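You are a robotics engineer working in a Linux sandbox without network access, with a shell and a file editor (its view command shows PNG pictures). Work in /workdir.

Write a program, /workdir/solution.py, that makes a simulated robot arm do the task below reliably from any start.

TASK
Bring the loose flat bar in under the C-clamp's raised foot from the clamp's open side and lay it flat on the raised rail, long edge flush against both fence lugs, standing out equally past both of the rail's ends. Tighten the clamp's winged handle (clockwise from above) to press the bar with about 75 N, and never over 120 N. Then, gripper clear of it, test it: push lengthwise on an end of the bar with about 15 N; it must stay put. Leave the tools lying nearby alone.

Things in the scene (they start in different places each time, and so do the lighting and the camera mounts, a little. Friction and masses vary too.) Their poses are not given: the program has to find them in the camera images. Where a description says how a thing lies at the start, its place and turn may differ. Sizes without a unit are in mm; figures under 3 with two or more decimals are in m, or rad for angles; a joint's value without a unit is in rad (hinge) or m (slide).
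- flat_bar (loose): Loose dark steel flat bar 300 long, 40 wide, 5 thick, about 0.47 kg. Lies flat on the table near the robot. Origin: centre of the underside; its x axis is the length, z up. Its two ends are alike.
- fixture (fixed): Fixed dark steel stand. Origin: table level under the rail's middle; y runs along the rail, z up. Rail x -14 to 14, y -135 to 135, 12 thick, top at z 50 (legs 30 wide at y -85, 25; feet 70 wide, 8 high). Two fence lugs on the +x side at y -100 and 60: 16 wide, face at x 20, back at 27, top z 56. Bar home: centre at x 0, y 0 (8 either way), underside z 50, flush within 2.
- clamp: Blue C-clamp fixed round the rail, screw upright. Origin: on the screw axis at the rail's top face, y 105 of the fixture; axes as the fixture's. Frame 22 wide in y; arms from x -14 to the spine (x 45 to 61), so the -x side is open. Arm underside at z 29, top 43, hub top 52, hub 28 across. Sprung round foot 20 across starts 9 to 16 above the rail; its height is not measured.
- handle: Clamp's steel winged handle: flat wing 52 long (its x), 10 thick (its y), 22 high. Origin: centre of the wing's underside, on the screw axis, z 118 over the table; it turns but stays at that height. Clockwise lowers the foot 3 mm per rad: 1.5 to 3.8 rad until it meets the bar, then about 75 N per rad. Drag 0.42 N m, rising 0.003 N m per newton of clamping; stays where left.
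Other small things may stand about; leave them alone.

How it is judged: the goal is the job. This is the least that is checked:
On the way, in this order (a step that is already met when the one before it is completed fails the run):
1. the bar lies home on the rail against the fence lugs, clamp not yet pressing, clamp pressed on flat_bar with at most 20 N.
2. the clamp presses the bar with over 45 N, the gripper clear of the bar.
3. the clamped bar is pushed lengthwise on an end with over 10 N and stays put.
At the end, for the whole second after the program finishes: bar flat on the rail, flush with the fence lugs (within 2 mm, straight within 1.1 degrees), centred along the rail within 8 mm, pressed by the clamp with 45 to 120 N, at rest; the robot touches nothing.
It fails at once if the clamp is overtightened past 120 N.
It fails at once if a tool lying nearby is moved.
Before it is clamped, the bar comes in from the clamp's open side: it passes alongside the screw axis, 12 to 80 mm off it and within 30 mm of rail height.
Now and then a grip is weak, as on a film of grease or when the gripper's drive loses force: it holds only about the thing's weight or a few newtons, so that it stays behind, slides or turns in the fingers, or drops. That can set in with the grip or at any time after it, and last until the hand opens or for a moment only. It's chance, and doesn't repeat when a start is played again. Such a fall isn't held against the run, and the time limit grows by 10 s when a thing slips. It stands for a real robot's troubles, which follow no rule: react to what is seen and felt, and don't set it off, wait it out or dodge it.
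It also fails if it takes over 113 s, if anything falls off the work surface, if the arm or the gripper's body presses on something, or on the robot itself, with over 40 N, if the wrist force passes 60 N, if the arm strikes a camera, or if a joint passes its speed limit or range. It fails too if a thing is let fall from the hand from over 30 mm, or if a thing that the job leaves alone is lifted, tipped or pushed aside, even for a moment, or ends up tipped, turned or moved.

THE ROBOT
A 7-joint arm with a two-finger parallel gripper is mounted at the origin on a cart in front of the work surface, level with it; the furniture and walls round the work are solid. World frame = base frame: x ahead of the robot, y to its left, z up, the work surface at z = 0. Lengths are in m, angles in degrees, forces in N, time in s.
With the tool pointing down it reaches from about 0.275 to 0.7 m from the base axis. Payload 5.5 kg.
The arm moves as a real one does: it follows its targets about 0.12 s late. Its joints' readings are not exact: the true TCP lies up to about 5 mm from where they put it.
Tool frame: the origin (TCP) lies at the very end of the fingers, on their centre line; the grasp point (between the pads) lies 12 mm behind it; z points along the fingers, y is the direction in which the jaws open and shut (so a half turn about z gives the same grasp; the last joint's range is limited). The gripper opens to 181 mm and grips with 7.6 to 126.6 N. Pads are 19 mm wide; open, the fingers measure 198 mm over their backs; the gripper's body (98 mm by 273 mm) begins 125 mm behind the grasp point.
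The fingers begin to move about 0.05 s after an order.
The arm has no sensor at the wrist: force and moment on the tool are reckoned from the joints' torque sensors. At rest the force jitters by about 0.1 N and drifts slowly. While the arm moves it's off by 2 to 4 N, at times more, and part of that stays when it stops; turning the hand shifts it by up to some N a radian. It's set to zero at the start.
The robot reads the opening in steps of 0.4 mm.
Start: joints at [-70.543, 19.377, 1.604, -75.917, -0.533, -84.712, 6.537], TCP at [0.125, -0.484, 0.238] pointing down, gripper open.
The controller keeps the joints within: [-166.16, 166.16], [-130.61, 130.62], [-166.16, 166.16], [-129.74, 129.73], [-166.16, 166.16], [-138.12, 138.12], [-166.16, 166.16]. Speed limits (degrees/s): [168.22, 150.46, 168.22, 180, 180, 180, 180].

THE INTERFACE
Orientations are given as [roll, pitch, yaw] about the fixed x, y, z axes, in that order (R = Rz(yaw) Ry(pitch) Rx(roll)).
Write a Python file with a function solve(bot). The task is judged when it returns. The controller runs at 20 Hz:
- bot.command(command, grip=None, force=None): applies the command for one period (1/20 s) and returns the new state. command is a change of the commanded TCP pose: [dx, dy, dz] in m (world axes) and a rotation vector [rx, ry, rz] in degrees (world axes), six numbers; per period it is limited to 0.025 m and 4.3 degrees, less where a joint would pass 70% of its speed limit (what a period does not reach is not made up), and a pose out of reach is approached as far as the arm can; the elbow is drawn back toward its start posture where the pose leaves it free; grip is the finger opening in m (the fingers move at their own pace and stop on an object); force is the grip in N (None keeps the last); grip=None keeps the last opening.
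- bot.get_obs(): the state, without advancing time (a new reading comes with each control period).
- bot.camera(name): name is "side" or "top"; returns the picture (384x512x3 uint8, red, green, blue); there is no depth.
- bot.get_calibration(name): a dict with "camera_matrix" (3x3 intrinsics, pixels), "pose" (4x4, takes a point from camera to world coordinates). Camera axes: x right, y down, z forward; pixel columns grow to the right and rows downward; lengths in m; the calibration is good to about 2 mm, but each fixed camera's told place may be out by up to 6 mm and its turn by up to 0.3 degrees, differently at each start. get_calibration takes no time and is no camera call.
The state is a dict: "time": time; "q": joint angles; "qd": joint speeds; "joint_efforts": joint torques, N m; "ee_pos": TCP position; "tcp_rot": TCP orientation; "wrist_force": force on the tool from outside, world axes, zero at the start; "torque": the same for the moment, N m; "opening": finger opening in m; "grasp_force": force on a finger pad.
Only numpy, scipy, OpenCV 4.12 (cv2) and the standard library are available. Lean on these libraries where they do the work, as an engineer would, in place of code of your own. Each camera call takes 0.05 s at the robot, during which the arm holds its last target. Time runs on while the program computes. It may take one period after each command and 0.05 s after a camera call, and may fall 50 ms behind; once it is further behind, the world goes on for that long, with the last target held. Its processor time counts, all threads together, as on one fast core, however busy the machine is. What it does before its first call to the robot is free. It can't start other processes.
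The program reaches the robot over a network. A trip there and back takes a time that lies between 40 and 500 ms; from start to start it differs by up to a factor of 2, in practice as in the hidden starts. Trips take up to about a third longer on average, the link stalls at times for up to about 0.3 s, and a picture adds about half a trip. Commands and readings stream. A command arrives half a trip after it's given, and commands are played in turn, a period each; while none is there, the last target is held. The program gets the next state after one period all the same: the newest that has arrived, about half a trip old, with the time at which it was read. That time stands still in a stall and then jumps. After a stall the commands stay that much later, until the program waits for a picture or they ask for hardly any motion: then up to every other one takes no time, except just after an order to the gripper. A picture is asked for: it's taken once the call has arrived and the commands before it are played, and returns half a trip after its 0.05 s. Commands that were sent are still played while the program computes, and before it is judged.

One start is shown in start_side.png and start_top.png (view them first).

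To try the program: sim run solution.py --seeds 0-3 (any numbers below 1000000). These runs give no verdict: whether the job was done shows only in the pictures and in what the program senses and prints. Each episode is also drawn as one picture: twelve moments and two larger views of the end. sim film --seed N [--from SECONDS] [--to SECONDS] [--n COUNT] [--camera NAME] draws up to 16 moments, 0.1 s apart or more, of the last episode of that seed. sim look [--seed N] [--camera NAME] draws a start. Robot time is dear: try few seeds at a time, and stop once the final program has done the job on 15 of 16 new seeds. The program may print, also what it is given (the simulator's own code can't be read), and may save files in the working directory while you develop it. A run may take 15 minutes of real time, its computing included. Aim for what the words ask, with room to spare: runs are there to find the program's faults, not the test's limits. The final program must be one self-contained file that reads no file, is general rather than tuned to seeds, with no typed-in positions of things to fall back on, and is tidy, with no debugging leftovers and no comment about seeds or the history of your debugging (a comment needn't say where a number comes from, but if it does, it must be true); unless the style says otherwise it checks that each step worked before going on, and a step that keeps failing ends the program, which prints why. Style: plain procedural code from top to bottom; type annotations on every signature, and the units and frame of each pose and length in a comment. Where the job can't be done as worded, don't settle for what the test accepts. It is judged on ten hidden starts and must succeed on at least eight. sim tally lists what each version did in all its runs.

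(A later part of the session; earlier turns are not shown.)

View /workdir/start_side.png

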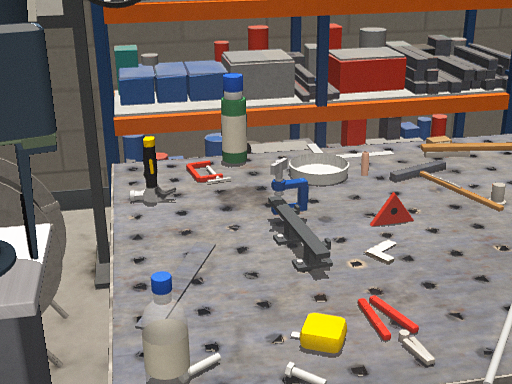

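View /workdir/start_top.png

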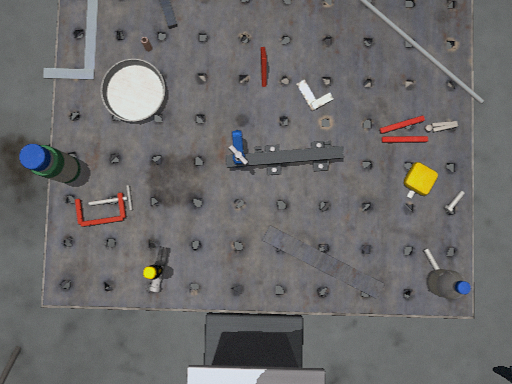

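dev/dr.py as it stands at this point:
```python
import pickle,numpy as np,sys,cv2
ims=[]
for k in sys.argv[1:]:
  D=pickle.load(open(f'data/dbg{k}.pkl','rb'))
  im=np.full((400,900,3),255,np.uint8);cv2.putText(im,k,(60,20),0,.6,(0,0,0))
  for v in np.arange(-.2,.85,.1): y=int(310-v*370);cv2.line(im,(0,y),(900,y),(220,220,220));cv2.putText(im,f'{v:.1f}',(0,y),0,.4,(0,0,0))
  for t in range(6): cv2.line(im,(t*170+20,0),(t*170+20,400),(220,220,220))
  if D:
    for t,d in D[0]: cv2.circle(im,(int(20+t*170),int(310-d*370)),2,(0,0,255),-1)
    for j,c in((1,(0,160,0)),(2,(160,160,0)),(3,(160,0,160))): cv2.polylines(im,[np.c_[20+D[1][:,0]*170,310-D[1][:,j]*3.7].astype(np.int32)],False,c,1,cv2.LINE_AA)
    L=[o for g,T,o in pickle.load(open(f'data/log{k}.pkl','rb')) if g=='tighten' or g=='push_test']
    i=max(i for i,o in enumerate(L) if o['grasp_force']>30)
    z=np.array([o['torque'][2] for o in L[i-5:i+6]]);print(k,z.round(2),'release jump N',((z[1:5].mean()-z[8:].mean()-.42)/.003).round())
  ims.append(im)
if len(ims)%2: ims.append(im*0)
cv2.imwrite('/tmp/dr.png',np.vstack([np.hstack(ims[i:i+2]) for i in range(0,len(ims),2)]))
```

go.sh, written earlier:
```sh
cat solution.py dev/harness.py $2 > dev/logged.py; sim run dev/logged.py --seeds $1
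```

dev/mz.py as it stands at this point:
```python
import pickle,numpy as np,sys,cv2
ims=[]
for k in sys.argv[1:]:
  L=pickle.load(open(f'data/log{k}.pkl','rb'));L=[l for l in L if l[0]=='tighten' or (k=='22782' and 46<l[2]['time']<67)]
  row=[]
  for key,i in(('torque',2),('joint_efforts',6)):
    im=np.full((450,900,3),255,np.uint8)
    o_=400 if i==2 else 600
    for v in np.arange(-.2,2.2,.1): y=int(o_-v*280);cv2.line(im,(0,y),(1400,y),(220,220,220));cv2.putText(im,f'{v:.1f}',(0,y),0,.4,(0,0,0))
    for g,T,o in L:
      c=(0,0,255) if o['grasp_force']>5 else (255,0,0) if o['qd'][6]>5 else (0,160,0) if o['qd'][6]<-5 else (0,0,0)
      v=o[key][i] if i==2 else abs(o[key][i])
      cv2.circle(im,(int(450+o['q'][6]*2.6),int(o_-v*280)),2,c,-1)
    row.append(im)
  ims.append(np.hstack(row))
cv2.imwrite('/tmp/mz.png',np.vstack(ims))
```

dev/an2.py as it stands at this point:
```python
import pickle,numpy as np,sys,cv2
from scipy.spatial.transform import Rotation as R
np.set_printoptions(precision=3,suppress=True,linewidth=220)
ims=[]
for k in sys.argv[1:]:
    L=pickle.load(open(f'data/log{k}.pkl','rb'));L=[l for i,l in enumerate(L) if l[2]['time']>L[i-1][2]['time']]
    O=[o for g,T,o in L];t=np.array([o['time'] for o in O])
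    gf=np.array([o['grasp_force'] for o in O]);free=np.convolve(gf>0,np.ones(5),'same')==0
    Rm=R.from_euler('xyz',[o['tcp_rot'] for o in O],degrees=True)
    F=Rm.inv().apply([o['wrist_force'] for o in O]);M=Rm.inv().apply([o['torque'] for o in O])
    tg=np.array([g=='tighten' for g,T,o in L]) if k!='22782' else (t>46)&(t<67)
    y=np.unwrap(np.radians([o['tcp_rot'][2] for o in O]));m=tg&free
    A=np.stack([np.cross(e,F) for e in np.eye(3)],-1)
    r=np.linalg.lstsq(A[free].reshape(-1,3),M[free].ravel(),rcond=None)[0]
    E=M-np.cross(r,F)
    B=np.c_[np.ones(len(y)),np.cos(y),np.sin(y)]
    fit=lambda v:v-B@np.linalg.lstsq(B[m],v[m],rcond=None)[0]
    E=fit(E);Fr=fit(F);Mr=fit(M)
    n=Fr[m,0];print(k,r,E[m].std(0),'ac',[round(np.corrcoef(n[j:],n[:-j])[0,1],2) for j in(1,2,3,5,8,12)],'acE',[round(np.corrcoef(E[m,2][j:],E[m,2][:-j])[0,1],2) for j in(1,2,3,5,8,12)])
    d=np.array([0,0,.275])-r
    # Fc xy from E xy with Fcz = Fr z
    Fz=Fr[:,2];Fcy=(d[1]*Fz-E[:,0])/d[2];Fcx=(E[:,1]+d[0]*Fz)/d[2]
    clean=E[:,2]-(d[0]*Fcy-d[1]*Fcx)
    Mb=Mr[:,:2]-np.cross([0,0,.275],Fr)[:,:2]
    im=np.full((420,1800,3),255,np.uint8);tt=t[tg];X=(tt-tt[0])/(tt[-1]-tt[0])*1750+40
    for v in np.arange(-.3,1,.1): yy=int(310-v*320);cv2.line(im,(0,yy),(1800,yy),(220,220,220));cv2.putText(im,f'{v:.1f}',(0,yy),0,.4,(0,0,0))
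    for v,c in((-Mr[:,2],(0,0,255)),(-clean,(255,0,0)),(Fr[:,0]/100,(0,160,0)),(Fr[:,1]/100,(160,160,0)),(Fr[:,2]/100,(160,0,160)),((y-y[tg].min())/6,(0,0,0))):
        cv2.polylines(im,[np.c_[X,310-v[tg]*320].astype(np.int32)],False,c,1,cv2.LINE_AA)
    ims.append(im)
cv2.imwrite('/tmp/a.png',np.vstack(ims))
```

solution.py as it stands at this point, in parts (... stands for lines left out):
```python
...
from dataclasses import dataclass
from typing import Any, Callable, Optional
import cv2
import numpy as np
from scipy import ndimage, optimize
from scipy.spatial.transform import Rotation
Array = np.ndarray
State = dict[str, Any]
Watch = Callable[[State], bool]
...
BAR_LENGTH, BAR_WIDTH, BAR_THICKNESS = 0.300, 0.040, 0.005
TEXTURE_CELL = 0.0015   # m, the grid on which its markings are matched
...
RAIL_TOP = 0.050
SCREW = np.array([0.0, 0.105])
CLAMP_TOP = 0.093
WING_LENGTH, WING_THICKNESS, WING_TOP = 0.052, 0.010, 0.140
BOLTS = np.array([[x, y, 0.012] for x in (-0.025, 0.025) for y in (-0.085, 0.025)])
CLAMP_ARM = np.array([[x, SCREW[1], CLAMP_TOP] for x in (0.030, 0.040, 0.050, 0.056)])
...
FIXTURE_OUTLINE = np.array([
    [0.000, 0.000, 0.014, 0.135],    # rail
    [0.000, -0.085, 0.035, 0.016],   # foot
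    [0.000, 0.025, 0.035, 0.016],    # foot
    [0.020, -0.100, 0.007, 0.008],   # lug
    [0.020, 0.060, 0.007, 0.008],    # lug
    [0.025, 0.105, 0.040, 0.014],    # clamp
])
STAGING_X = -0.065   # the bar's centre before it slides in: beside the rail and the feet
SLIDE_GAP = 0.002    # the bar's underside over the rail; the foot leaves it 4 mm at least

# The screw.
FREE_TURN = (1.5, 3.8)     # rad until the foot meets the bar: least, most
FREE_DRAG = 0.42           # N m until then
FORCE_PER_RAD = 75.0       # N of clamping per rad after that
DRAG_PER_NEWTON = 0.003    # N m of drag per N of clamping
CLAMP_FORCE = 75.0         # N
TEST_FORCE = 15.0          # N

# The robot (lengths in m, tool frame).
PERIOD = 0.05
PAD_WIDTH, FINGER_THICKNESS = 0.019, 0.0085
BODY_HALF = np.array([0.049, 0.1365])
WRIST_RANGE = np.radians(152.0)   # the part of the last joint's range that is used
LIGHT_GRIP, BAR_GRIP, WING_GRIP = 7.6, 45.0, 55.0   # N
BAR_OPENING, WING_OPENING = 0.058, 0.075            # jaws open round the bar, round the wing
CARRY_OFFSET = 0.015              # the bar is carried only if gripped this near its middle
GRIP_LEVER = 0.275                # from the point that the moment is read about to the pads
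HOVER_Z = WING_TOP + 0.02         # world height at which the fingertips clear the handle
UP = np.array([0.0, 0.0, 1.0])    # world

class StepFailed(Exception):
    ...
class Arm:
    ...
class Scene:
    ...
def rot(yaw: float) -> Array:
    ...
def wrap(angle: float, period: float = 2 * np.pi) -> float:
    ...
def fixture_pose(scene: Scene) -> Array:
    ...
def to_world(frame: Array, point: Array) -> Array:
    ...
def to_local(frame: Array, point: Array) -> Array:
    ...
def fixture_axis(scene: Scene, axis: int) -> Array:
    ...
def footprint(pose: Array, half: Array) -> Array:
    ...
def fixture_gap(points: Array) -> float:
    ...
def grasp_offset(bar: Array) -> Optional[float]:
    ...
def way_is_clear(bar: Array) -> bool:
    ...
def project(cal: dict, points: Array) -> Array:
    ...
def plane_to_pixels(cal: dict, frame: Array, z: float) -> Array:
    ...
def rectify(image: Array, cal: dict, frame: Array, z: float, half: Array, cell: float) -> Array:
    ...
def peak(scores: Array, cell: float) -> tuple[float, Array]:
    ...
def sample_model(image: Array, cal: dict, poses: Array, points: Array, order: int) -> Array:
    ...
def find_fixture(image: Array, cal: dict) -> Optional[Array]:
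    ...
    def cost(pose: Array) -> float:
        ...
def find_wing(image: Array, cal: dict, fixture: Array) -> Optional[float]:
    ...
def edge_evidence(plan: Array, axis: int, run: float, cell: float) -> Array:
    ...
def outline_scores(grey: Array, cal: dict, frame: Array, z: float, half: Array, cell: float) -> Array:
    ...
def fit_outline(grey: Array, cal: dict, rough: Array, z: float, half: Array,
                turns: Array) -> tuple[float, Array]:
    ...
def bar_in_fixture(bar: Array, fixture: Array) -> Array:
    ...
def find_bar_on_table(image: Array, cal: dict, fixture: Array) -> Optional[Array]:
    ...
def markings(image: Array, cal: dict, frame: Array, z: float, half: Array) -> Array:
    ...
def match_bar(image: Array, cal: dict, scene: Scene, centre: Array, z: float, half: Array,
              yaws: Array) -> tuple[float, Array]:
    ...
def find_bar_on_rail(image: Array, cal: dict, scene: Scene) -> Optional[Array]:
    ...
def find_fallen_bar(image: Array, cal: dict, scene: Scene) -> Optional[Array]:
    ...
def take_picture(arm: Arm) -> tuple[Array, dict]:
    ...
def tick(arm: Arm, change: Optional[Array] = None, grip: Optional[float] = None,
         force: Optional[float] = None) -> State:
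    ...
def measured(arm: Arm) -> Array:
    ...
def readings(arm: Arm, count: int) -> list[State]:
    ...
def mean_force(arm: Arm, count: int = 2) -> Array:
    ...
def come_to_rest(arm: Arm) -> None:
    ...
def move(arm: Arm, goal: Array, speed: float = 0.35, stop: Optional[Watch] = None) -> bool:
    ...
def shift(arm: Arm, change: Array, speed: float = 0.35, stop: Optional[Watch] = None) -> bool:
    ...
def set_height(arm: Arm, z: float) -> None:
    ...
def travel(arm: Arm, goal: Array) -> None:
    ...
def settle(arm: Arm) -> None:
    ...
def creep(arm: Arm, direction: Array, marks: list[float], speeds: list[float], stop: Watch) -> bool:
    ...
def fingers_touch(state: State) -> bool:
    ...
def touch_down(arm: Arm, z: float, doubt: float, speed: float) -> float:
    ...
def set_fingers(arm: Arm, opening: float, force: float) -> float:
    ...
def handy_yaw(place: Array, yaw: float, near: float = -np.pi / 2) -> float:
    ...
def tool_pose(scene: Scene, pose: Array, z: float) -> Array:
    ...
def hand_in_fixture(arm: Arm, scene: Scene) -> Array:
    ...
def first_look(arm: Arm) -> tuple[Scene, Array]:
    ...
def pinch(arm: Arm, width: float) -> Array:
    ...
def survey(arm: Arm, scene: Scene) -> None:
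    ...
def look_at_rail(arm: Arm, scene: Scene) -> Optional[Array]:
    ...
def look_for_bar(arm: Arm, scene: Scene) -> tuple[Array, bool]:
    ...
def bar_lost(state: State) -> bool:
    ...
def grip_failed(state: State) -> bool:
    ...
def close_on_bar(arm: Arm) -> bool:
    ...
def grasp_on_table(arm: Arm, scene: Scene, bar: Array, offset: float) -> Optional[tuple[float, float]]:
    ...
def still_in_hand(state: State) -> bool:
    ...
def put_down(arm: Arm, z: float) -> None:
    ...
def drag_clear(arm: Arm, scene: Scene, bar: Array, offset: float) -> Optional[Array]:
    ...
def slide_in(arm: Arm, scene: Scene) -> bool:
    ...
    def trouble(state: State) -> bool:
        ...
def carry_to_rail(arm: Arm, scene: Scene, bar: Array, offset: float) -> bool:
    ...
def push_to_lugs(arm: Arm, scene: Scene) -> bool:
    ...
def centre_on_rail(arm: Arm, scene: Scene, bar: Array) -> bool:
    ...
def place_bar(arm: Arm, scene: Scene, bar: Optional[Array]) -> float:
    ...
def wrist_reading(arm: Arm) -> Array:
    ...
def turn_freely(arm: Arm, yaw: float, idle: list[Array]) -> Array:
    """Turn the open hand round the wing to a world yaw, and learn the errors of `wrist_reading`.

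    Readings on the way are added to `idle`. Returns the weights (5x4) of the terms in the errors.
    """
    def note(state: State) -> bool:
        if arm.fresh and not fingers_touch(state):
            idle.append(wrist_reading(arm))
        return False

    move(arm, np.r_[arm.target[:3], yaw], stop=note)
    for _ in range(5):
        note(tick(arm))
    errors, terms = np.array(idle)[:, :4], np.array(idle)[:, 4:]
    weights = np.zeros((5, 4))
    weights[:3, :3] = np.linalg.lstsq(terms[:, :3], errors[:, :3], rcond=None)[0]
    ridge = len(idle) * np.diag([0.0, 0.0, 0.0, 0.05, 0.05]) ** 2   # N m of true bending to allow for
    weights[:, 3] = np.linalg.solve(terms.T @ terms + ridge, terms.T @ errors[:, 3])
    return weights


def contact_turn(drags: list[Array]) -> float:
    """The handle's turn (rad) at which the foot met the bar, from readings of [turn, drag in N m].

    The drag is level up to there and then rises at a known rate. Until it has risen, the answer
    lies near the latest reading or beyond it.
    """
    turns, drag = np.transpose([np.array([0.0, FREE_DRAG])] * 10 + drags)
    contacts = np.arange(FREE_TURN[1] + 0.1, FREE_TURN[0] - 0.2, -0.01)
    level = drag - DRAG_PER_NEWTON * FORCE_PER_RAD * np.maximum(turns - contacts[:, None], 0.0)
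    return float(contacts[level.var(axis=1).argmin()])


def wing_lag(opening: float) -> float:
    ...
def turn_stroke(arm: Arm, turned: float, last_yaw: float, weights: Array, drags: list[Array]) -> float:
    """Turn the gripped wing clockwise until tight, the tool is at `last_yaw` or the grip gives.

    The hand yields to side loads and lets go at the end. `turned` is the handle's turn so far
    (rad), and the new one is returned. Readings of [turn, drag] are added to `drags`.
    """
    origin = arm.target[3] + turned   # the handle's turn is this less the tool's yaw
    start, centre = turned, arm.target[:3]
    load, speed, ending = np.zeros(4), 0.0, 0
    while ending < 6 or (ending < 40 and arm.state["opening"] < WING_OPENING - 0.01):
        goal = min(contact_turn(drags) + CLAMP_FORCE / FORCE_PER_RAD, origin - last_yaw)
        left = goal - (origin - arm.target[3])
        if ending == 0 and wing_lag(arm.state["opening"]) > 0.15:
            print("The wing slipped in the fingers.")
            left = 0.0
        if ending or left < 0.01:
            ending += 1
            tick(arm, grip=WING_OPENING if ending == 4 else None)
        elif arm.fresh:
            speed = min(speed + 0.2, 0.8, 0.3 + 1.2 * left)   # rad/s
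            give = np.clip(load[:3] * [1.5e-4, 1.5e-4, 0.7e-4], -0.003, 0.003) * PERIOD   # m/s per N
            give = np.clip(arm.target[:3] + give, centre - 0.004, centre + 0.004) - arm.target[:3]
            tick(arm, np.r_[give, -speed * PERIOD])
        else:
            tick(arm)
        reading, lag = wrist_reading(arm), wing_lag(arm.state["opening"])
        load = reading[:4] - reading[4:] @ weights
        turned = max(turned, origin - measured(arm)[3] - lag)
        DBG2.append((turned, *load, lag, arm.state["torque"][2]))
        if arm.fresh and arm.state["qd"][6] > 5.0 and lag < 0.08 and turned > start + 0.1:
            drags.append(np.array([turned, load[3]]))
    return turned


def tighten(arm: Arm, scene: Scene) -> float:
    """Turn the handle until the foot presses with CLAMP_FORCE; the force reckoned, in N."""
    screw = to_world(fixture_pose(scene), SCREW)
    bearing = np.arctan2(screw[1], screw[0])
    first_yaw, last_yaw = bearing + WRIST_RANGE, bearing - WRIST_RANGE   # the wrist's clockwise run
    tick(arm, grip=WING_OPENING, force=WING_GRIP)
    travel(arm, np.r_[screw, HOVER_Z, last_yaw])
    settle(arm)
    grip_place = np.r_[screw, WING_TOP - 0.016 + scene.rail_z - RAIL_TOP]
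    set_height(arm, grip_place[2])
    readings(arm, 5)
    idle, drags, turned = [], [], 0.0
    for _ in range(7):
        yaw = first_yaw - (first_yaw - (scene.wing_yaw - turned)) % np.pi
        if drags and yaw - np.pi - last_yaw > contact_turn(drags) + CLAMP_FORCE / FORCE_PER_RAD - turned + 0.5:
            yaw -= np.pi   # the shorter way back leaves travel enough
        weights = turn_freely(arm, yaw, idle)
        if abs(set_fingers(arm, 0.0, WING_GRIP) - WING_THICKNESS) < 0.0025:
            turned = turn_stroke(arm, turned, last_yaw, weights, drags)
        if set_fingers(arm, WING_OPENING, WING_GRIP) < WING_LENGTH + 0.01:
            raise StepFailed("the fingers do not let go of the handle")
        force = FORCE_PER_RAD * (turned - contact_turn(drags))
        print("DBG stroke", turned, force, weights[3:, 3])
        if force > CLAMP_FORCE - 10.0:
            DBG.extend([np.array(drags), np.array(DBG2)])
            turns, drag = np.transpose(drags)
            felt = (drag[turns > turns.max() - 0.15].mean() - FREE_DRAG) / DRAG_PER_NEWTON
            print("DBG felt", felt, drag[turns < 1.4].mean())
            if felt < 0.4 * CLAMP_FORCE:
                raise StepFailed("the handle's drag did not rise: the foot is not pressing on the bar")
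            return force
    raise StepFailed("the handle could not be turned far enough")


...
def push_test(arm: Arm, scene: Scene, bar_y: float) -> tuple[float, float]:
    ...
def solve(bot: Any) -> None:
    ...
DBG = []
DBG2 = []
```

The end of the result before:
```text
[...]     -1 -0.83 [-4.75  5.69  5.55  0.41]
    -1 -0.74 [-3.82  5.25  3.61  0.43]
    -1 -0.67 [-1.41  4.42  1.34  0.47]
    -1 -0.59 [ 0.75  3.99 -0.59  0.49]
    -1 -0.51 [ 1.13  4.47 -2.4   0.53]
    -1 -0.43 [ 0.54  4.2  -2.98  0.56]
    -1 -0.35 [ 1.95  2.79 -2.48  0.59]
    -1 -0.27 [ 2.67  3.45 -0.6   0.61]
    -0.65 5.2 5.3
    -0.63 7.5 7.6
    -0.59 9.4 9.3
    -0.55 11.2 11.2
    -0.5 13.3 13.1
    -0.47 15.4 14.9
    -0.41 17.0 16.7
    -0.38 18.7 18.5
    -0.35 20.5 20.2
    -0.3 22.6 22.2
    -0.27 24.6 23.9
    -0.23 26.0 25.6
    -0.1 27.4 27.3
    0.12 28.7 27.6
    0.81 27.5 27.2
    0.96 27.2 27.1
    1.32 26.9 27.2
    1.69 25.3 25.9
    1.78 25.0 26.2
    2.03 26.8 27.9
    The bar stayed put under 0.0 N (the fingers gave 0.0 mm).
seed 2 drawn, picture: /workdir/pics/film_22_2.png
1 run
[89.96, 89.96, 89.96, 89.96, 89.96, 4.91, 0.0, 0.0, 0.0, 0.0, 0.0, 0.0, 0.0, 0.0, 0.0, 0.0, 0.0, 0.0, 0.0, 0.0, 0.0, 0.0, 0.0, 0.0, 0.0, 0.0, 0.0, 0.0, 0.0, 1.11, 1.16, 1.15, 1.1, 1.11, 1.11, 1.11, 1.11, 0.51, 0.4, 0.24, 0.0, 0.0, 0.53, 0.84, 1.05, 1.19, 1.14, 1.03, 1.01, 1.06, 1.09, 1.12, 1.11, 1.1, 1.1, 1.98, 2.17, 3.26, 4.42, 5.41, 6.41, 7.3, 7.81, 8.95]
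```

```bash
cd /workdir; python3 - <<'E'
s=open('solution.py').read()
def rep(a,b,n=1):
    global s
    assert s.count(a)==n,(a,s.count(a));s=s.replace(a,b)
rep('''DRAG_PER_NEWTON = 0.003    # N m of drag per N of clamping
CLAMP_FORCE = 75.0         # N
''','''DRAG_PER_RAD = 0.35        # N m of further drag per rad after that, measured on the handle
CLAMP_TURN = 0.93          # rad past the contact: about 70 N, to keep well under 120 N
''')
rep("DRAG_PER_NEWTON * FORCE_PER_RAD *","DRAG_PER_RAD *")
rep("CLAMP_FORCE / FORCE_PER_RAD","CLAMP_TURN",2)
rep("until the foot presses with CLAMP_FORCE; the force reckoned, in N.","to CLAMP_TURN past the foot's contact; the clamping force reckoned, in N.")
rep('''        force = FORCE_PER_RAD * (turned - contact_turn(drags))
        print("DBG stroke", turned, force, weights[3:, 3])
        if force > CLAMP_FORCE - 10.0:
''','''        pressed = turned - contact_turn(drags)
        print("DBG stroke", turned, pressed)
        if pressed > CLAMP_TURN - 0.1:
''')
rep('''            felt = (drag[turns > turns.max() - 0.15].mean() - FREE_DRAG) / DRAG_PER_NEWTON
            print("DBG felt", felt, drag[turns < 1.4].mean())
            if felt < 0.4 * CLAMP_FORCE:
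''','''            rise = drag[turns > turns.max() - 0.15].mean() - FREE_DRAG
            print("DBG rise", rise, drag[turns < 1.4].mean())
            if rise < 0.4 * DRAG_PER_RAD * CLAMP_TURN:
''')
rep("            return force\n","            return FORCE_PER_RAD * pressed\n")
rep('''        if arm.fresh and arm.state["qd"][6] > 5.0 and lag < 0.08 and turned > start + 0.1:
''','''        driving = arm.state["qd"][6] > 5.0 and arm.state["grasp_force"] > 0.7 * WING_GRIP and lag < 0.06
        if arm.fresh and driving and turned > start + 0.1:
''')
open('solution.py','w').write(s)
E
sh dev/go.sh 5-10; python3 dev/dr.py 73652 51453 20760 62369 49666 99770
```

View /tmp/dr.png

```text
seed 5: ran (69.63 s, 1.18 s of it while the program computed)
  peaks (forces smoothed over 0.04 s; joint_speed as a share of its limit): {'wrist_N': 31.71, 'joint_speed': 0.41}
  printed:
    key 73652
    DBG table 1.16 [-0.1239 -0.1304  1.3614]
    DBG [ 0.64865853 -0.01351246 -0.10827687] [0.00202899 0.00390278] 0.049170540696548665
    DBG grasp 0.0 -0.0007815513135377983 -2.7078044333080434e-05
    DBG lugs True 0.00100542867228321
    DBG match 0.055 0.89 [-1.5000e-03 -1.5000e-03  1.5882e+00] [-5.0000e-04 -1.5000e-03  1.5664e+00]
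    The bar is against the lugs, -1.5 mm from the rail's middle.
    DBG stroke 2.2390915783663274 0.5790915783662798
    DBG stroke 3.8534487907677026 0.923448790767682
    DBG rise 0.25771262966217984 0.33988875296285964
    The clamp presses with about 69 N.
    DBG end -0.001125670328712941
    The bar stayed put under 13.9 N (the fingers gave 0.3 mm).
seed 6: ran (68.24 s, 1.12 s of it while the program computed)
  peaks (forces smoothed over 0.04 s; joint_speed as a share of its limit): {'wrist_N': 21.8, 'joint_speed': 0.41}
  printed:
    key 51453
    DBG table 0.93 [-0.1136 -0.0281  1.6231]
    DBG [ 0.58988739 -0.04720425 -0.05927922] [0.00053144 0.00643158] 0.04919484911959178
    DBG grasp 0.0 -0.0006404856714510628 4.763431312922693e-05
    DBG lugs True 0.000566858827575809
    DBG match 0.055 0.84 [-1.5000e-03 -0.0000e+00  1.5882e+00] [-5.0000e-04 -0.0000e+00  1.5708e+00]
    The bar is against the lugs, -0.0 mm from the rail's middle.
    DBG stroke 3.096068408793545 0.5060684087935172
    DBG stroke 4.651113038083318 0.9911130380833133
    DBG rise 0.3250104549649077 0.2835529017641551
    The clamp presses with about 74 N.
    DBG end -0.0003152384822489307
    The bar stayed put under 14.2 N (the fingers gave 0.3 mm).
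seed 7: ran (63.2 s, 1.2 s of it while the program computed)
  peaks (forces smoothed over 0.04 s; joint_speed as a share of its limit): {'wrist_N': 20.72, 'joint_speed': 0.42}
  printed:
    key 20760
    DBG table 1.12 [-0.1682 -0.1063  1.2808]
    DBG [ 0.6434904   0.05599538 -0.13240825] [-0.00105863  0.00396827] 0.04913167745348914
    DBG grasp 0.0 -0.0006937558735929036 -2.4116037032236026e-06
    DBG lugs True 3.2173929764955055e-05
    DBG match 0.055 0.85 [-1.5000e-03 -1.5000e-03  1.5882e+00] [-5.0000e-04 -2.5000e-03  1.5708e+00]
    The bar is against the lugs, -2.5 mm from the rail's middle.
    DBG stroke 2.379016839802236 0.9090168398021845
    DBG rise 0.31023186644311757 0.43993858817445886
    The clamp presses with about 68 N.
    DBG end -0.0016601054183144892
    The bar stayed put under 14.0 N (the fingers gave 0.2 mm).
seed 8: ran (72.51 s, 1.28 s of it while the program computed)
  peaks (forces smoothed over 0.04 s; joint_speed as a share of its limit): {'wrist_N': 32.11, 'joint_speed': 0.41}
  printed:
    key 62369
    DBG table 1.14 [-0.2142 -0.1639  0.8168]
    DBG [0.5938567  0.05051944 0.14310937] [0.00082421 0.00609829] 0.049159973947667086
    DBG grasp 0.0 -0.0006503349990534014 -7.307469116617747e-05
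    DBG lugs True 0.0010674162377520722
    DBG match 0.055 0.83 [-1.5000e-03 -0.0000e+00  1.5882e+00] [-5.0000e-04  1.0000e-03  1.5664e+00]
    The bar is against the lugs, +1.0 mm from the rail's middle.
    DBG stroke 2.6699651766083767 -1.2300348233916232
    DBG stroke 4.127398826749495 0.9473988267494797
    DBG rise 0.3588056706153078 0.4565495439682383
    The clamp presses with about 71 N.
    DBG end 0.0010094455804336433
    The bar stayed put under 14.4 N (the fingers gave 0.3 mm).
seed 9: ran (66.93 s, 1.16 s of it while the program computed)
  peaks (forces smoothed over 0.04 s; joint_speed as a share of its limit): {'wrist_N': 31.5, 'joint_speed': 0.41}
  printed:
    key 49666
    DBG table 1.05 [-0.1181  0.0492  1.3625]
    DBG [ 0.68451708 -0.03773636  0.13850082] [-0.00551849  0.00273114] 0.049156680862637414
    DBG grasp -0.003999999999999976 -0.0007501333082001235 -5.888292315610853e-05
    DBG lugs True 0.000652663911443193
    DBG match 0.055 0.86 [-1.5000e-03 -0.0000e+00  1.5882e+00] [5.0000e-04 1.0000e-03 1.5621e+00]
    The bar is against the lugs, +1.0 mm from the rail's middle.
    DBG stroke 2.6739259405780036 0.013925940577977247
    DBG stroke 4.010311918379772 0.9203119183797548
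    DBG rise 0.351373584511029 0.46255518789019123
    The clamp presses with about 69 N.
    DBG end -0.0012391625158948982
    The bar stayed put under 15.8 N (the fingers gave 0.3 mm).
seed 10: ran (71.68 s, 1.18 s of it while the program computed)
  peaks (forces smoothed over 0.04 s; joint_speed as a share of its limit): {'wrist_N': 40.66, 'joint_speed': 0.42}
  printed:
    key 99770
    DBG table 0.83 [-0.1914 -0.1652  1.8913]
    DBG [ 6.17211109e-01 -5.65455753e-04 -1.73925615e-01] [0.00131773 0.00112003] 0.04914953186070486
    DBG grasp 0.0 -0.0005286794674383456 0.0007404178015424888
    DBG lugs True 0.0007808809295689568
    DBG match 0.055 0.86 [-1.4000e-03 -3.0000e-03  1.5882e+00] [-4.0000e-04 -3.0000e-03  1.5621e+00]
    The bar is against the lugs, -3.0 mm from the rail's middle.
    DBG stroke 2.700486015166497 0.04048601516647077
    DBG stroke 4.411225917255287 0.9412259172552777
    DBG rise 0.34065581865868894 0.4231207660800269
    The clamp presses with about 71 N.
    DBG end -0.0022011765254474347
    The bar stayed put under 14.1 N (the fingers gave 0.3 mm).
seed 5 drawn, picture: /workdir/pics/film_28_5.png
seed 6 drawn, picture: /workdir/pics/film_28_6.png
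seed 7 drawn, picture: /workdir/pics/film_28_7.png
seed 8 drawn, picture: /workdir/pics/film_28_8.png
seed 9 drawn, picture: /workdir/pics/film_28_9.png
seed 10 drawn, picture: /workdir/pics/film_28_10.png
6 run
73652 [ 0.74  0.89  0.88  0.7   0.75  0.76  0.33 -0.09 -0.1  -0.15 -0.15] release jump N 173.0
51453 [ 1.1   0.93  1.05  0.9   0.94  0.96  0.12  0.1   0.05 -0.01 -0.01] release jump N 175.0
20760 [ 0.78  0.72  0.7   0.66  0.64  0.66  0.32 -0.15 -0.09 -0.04 -0.03] release jump N 104.0
62369 [ 0.45  0.44  0.47  0.49  0.49  0.49 -0.36 -0.35 -0.37 -0.38 -0.4 ] release jump N 145.0
49666 [ 0.81  0.8   0.78  0.79  0.78  0.8   0.41  0.02  0.02 -0.01 -0.03] release jump N 125.0
99770 [1.15 0.99 1.16 1.11 1.07 1.02 0.73 0.26 0.25 0.19 0.23] release jump N 145.0
```

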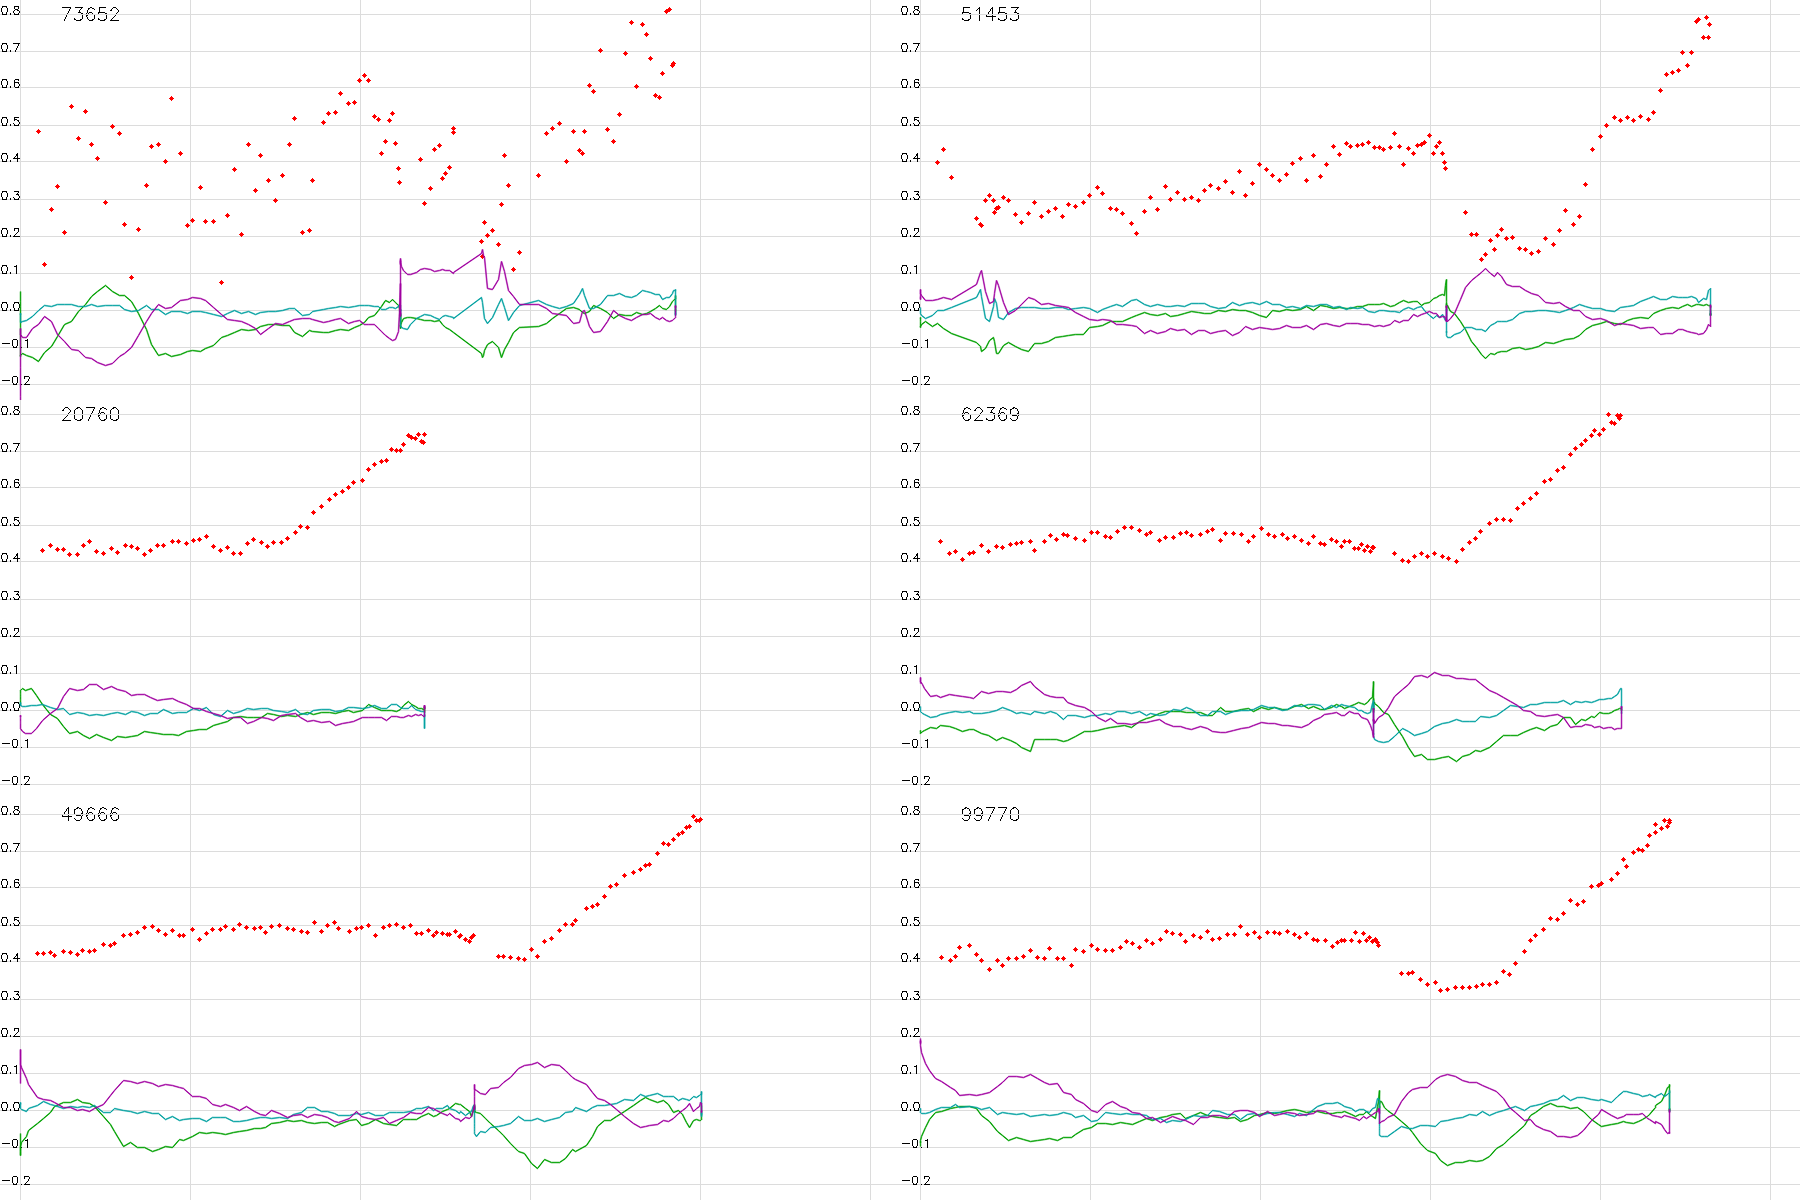

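```bash
cd /workdir; cat > dev/an3.py <<'E'
import pickle,numpy as np,sys,cv2
from scipy.spatial.transform import Rotation as R
np.set_printoptions(precision=3,suppress=True,linewidth=220)
ims=[];SP=[];DF=[]
for k in sys.argv[1:]:
    L=pickle.load(open(f'data/log{k}.pkl','rb'));L=[l for i,l in enumerate(L) if l[2]['time']>L[i-1][2]['time']]
    O=[o for g,T,o in L];t=np.array([o['time'] for o in O])
    gf=np.array([o['grasp_force'] for o in O]);free=np.convolve(gf>0,np.ones(5),'same')==0
    Rm=R.from_euler('xyz',[o['tcp_rot'] for o in O],degrees=True)
    F=Rm.inv().apply([o['wrist_force'] for o in O]);M=Rm.inv().apply([o['torque'] for o in O])
    tg=np.array([g=='tighten' for g,T,o in L])
    y=np.unwrap(np.radians([o['tcp_rot'][2] for o in O]));m=tg&free&(np.array([o['ee_pos'][2] for o in O])<.13)
    A=np.stack([np.cross(e,F) for e in np.eye(3)],-1)
    r=np.linalg.lstsq(A[free].reshape(-1,3),M[free].ravel(),rcond=None)[0]
    B=np.c_[np.ones(len(y)),np.cos(y),np.sin(y)]
    fit=lambda v:v-B@np.linalg.lstsq(B[m],v[m],rcond=None)[0]
    Fr=fit(F);Mr=fit(M);Mb=Mr-np.cross([0,0,.275],Fr)
    print(k,r,Fr[m].std(0),Mb[m].std(0),(M-np.cross(r,F))[m].std(0))
    sp=np.array([np.linalg.norm(o['qd']) for o in O]);ok=free[1:]&free[:-1];SP+=list(sp[1:][ok]);DF+=list(np.diff(F,axis=0)[ok,:2])
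    if len(ims)<4:
      im=np.full((380,1800,3),255,np.uint8);tt=t[tg];X=(tt-tt[0])/(tt[-1]-tt[0])*1750+40
      for v in np.arange(-.5,1,.1): yy=int(240-v*260);cv2.line(im,(0,yy),(1800,yy),(220,220,220));cv2.putText(im,f'{v:.1f}',(0,yy),0,.4,(0,0,0))
      for v,c in((-Mr[:,2],(0,0,255)),(Mb[:,0],(255,0,0)),(Mb[:,1],(0,160,255)),(Fr[:,0]/100,(0,160,0)),(Fr[:,1]/100,(160,160,0)),(Fr[:,2]/100,(160,0,160)),((y-y[tg].min())/6,(0,0,0))):
        cv2.polylines(im,[np.c_[X,240-v[tg]*260].astype(np.int32)],False,c,1,cv2.LINE_AA)
      ims.append(im)
cv2.imwrite('/tmp/a.png',np.vstack(ims))
SP=np.array(SP);DF=np.array(DF);e=[0,.3,.6,1,2,4,8,16,32,64,200]
for a,b in zip(e,e[1:]): m=(SP>a)&(SP<=b);print(a,b,m.sum(),DF[m].std())
E
python3 dev/an3.py 73652 51453 99770 20760 62369 49666 9798 7560 29461
```

View /tmp/a.png

```text
73652 [-0.112 -0.149  0.301] [0.823 0.651 0.719] [0.124 0.092 0.137] [0.046 0.033 0.052]
51453 [-0.104  0.136  0.145] [0.667 0.843 0.732] [0.138 0.111 0.134] [0.028 0.022 0.025]
99770 [-0.108  0.116 -0.09 ] [0.679 0.686 0.698] [0.26  0.266 0.131] [0.045 0.036 0.037]
20760 [ 0.046 -0.04   0.112] [0.653 0.746 0.833] [0.138 0.107 0.051] [0.013 0.014 0.02 ]
62369 [-0.068 -0.051  0.004] [0.774 0.671 0.655] [0.182 0.226 0.056] [0.015 0.018 0.015]
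49666 [-0.064 -0.061 -0.028] [0.748 0.616 0.729] [0.195 0.231 0.065] [0.024 0.034 0.018]
9798 [ 0.014 -0.046  0.169] [0.697 0.614 0.684] [0.069 0.077 0.034] [0.013 0.014 0.009]
7560 [0.078 0.024 0.029] [0.783 0.784 0.732] [0.195 0.201 0.061] [0.015 0.016 0.015]
29461 [-0.044  0.033  0.153] [0.72  0.575 0.719] [0.079 0.098 0.034] [0.017 0.015 0.017]
0 0.3 165 0.08498886579996912
0.3 0.6 235 0.15691960931697654
0.6 1 267 0.29525557366563326
1 2 824 0.26586045240838224
2 4 1013 0.29812435589758846
4 8 857 0.48984452831599756
8 16 701 0.7205723862607041
16 32 1130 0.8853087840211904
32 64 1348 0.8838094117799403
64 200 924 0.9035275538381536
```

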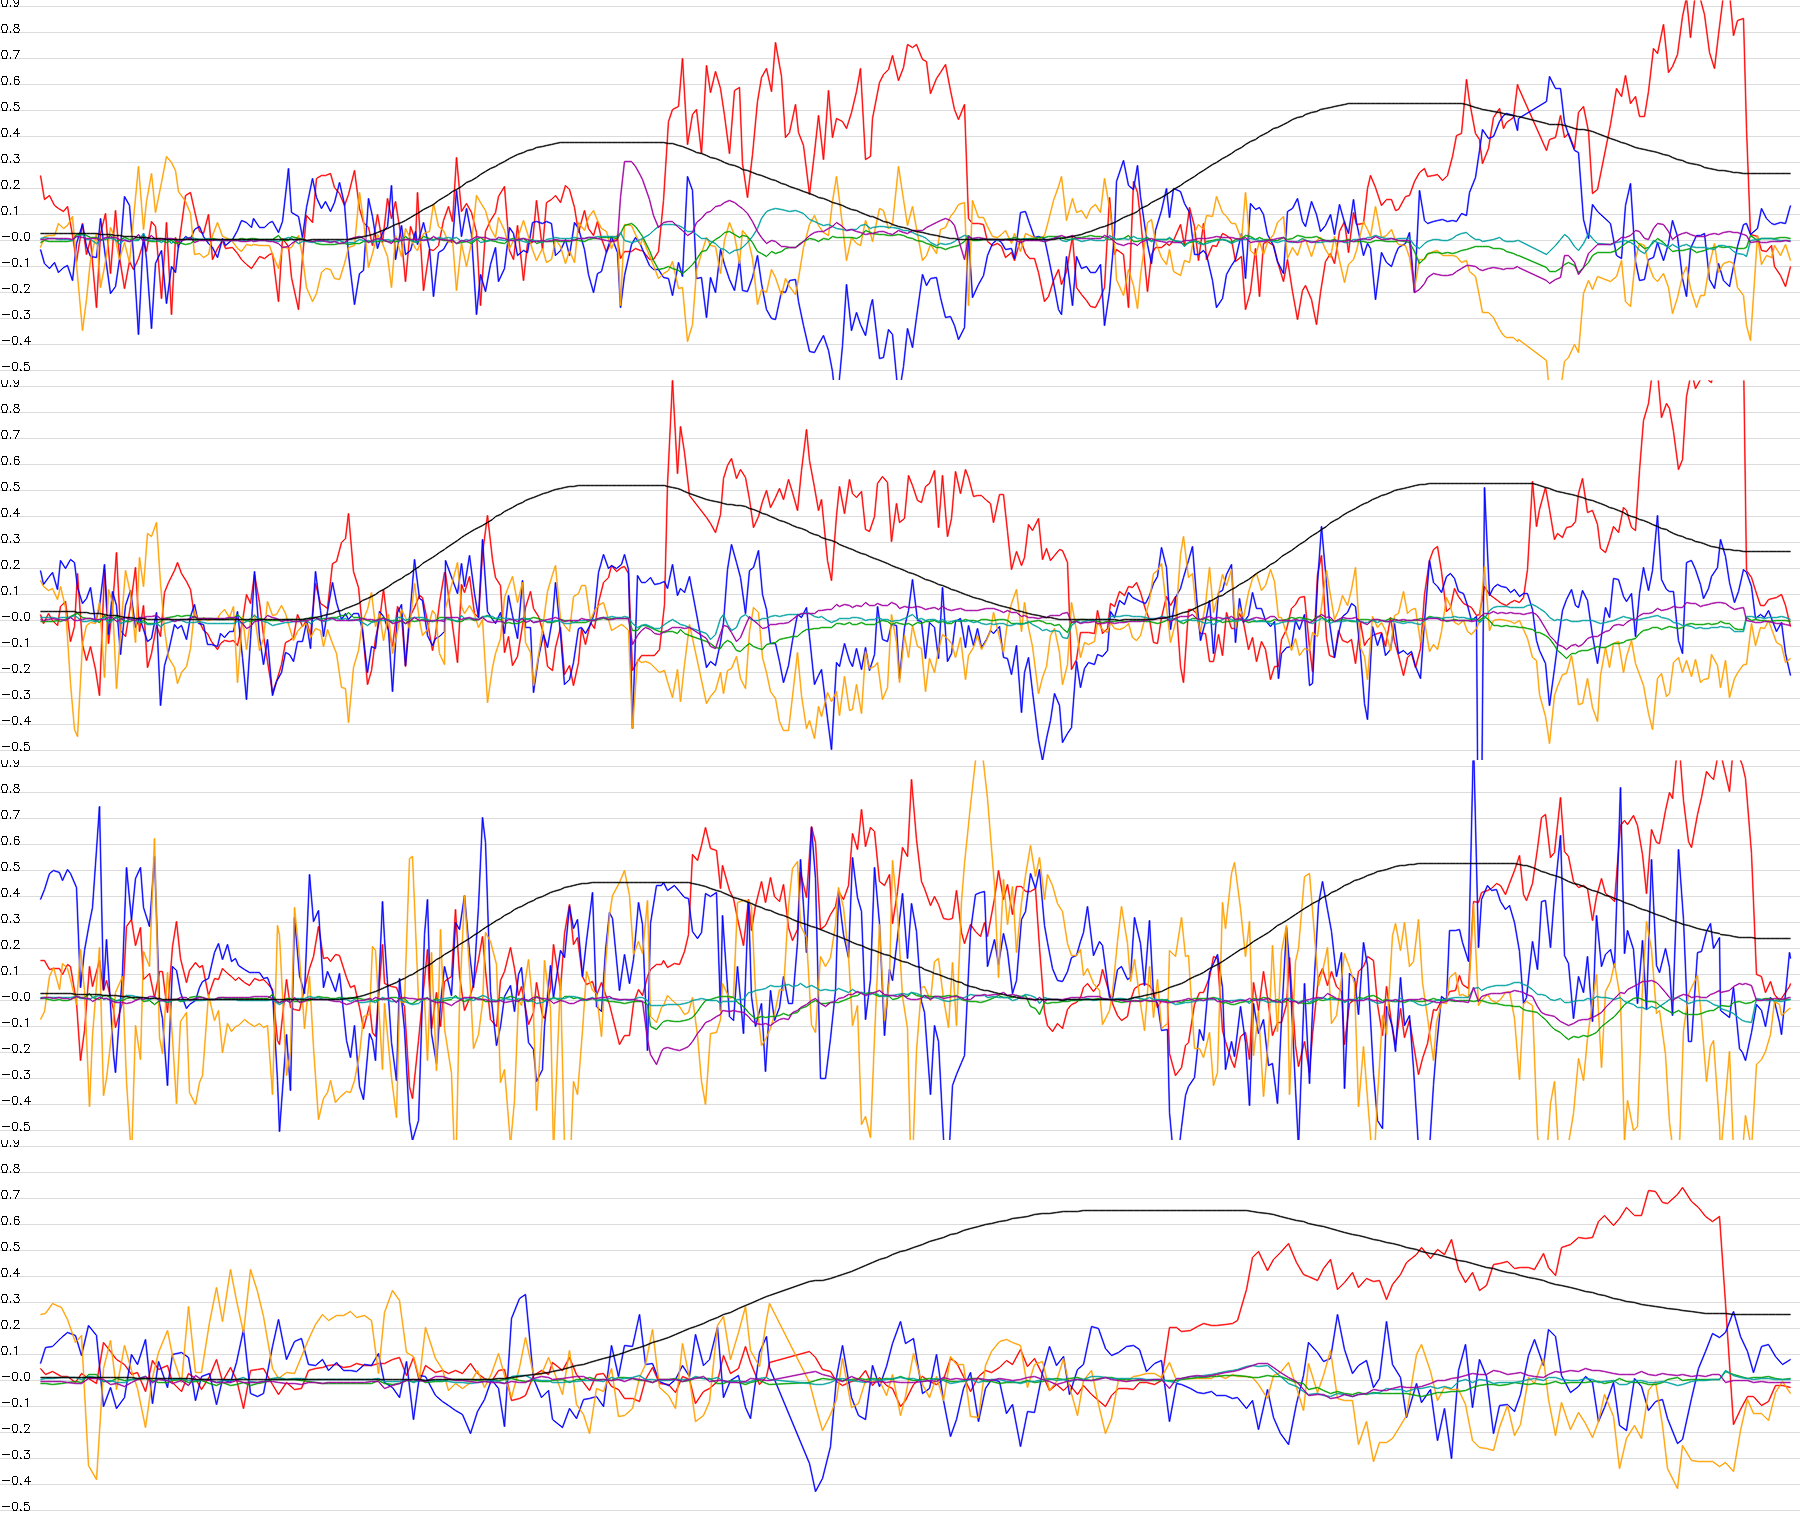

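```bash
cd /workdir; cp solution.py dev/v1.py; python3 - <<'E'
s=open('solution.py').read()
def rep(a,b,n=1):
    global s
    assert s.count(a)==n,(a,s.count(a));s=s.replace(a,b)
rep("7.6, 45.0, 55.0","7.6, 45.0, 100.0")
rep("set_fingers(arm, 0.0, WING_GRIP) - WING_THICKNESS) < 0.0025","set_fingers(arm, 0.0112, WING_GRIP) - WING_THICKNESS) < 0.0035")
rep('''> 0.15:
            print("The wing''','''> 0.3:
            print("The wing''')
rep("> 0.7 * WING_GRIP and lag < 0.06","> 10 and lag < 0.2")
rep("0.0, 0.05, 0.05]","0.0, 0.12, 0.12]")
rep('lag, arm.state["torque"][2]))','lag, arm.state["grasp_force"]))')
open('solution.py','w').write(s)
s=open('dev/dr.py').read()
rep("    L=[o","""    for r in D[1]: cv2.circle(im,(int(20+r[0]*170),int(310-r[6]*.019*370)),2,(255,0,0),-1)
    cv2.polylines(im,[np.c_[20+D[1][:,0]*170,310-D[1][:,5]*370].astype(np.int32)],False,(0,0,0),1)
    L=[o""")
s=s[:s.index("    L=[o")]+s[s.index("  ims.append(im)"):]
open('dev/dr.py','w').write(s)
E
sh dev/go.sh 5-6 | grep -v 'DBG [tgm\[]'; python3 dev/dr.py 73652 51453
```

View /tmp/dr.png

```text
seed 5: ran (72.18 s, 1.16 s of it while the program computed)
  peaks (forces smoothed over 0.04 s; joint_speed as a share of its limit): {'wrist_N': 33.13, 'joint_speed': 0.41}
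  printed:
    key 73652
    DBG lugs True 0.0010225219236559774
    The bar is against the lugs, -1.5 mm from the rail's middle.
    DBG stroke 2.1515807615228457 0.5915807615227959
    DBG stroke 2.5120791288132103 -1.3879208711867896
    DBG stroke 3.651106133735458 0.871106133735434
    DBG rise 0.34841122094988225 0.39261337347557174
    The clamp presses with about 65 N.
    DBG end -0.0011519554081863559
    The bar stayed put under 14.2 N (the fingers gave 0.3 mm).
seed 6: ran (78.98 s, 1.89 s of it while the program computed)
  peaks (forces smoothed over 0.04 s; joint_speed as a share of its limit): {'wrist_N': 30.69, 'joint_speed': 0.41}
  printed:
    key 51453
    The bar is not where it should be: looking for it.
    DBG lugs True 0.0006072352905972852
    The bar is against the lugs, +1.0 mm from the rail's middle.
    DBG stroke 3.0193161837339675 0.01931618373394839
    DBG stroke 4.491380626186542 0.8613806261865364
    DBG rise 0.29047280233472433 0.36010162972042664
    The clamp presses with about 65 N.
    DBG end 0.0001938537138531371
    The bar stayed put under 14.2 N (the fingers gave 0.3 mm).
seed 5 drawn, picture: /workdir/pics/film_30_5.png
seed 6 drawn, picture: /workdir/pics/film_30_6.png
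2 run
```

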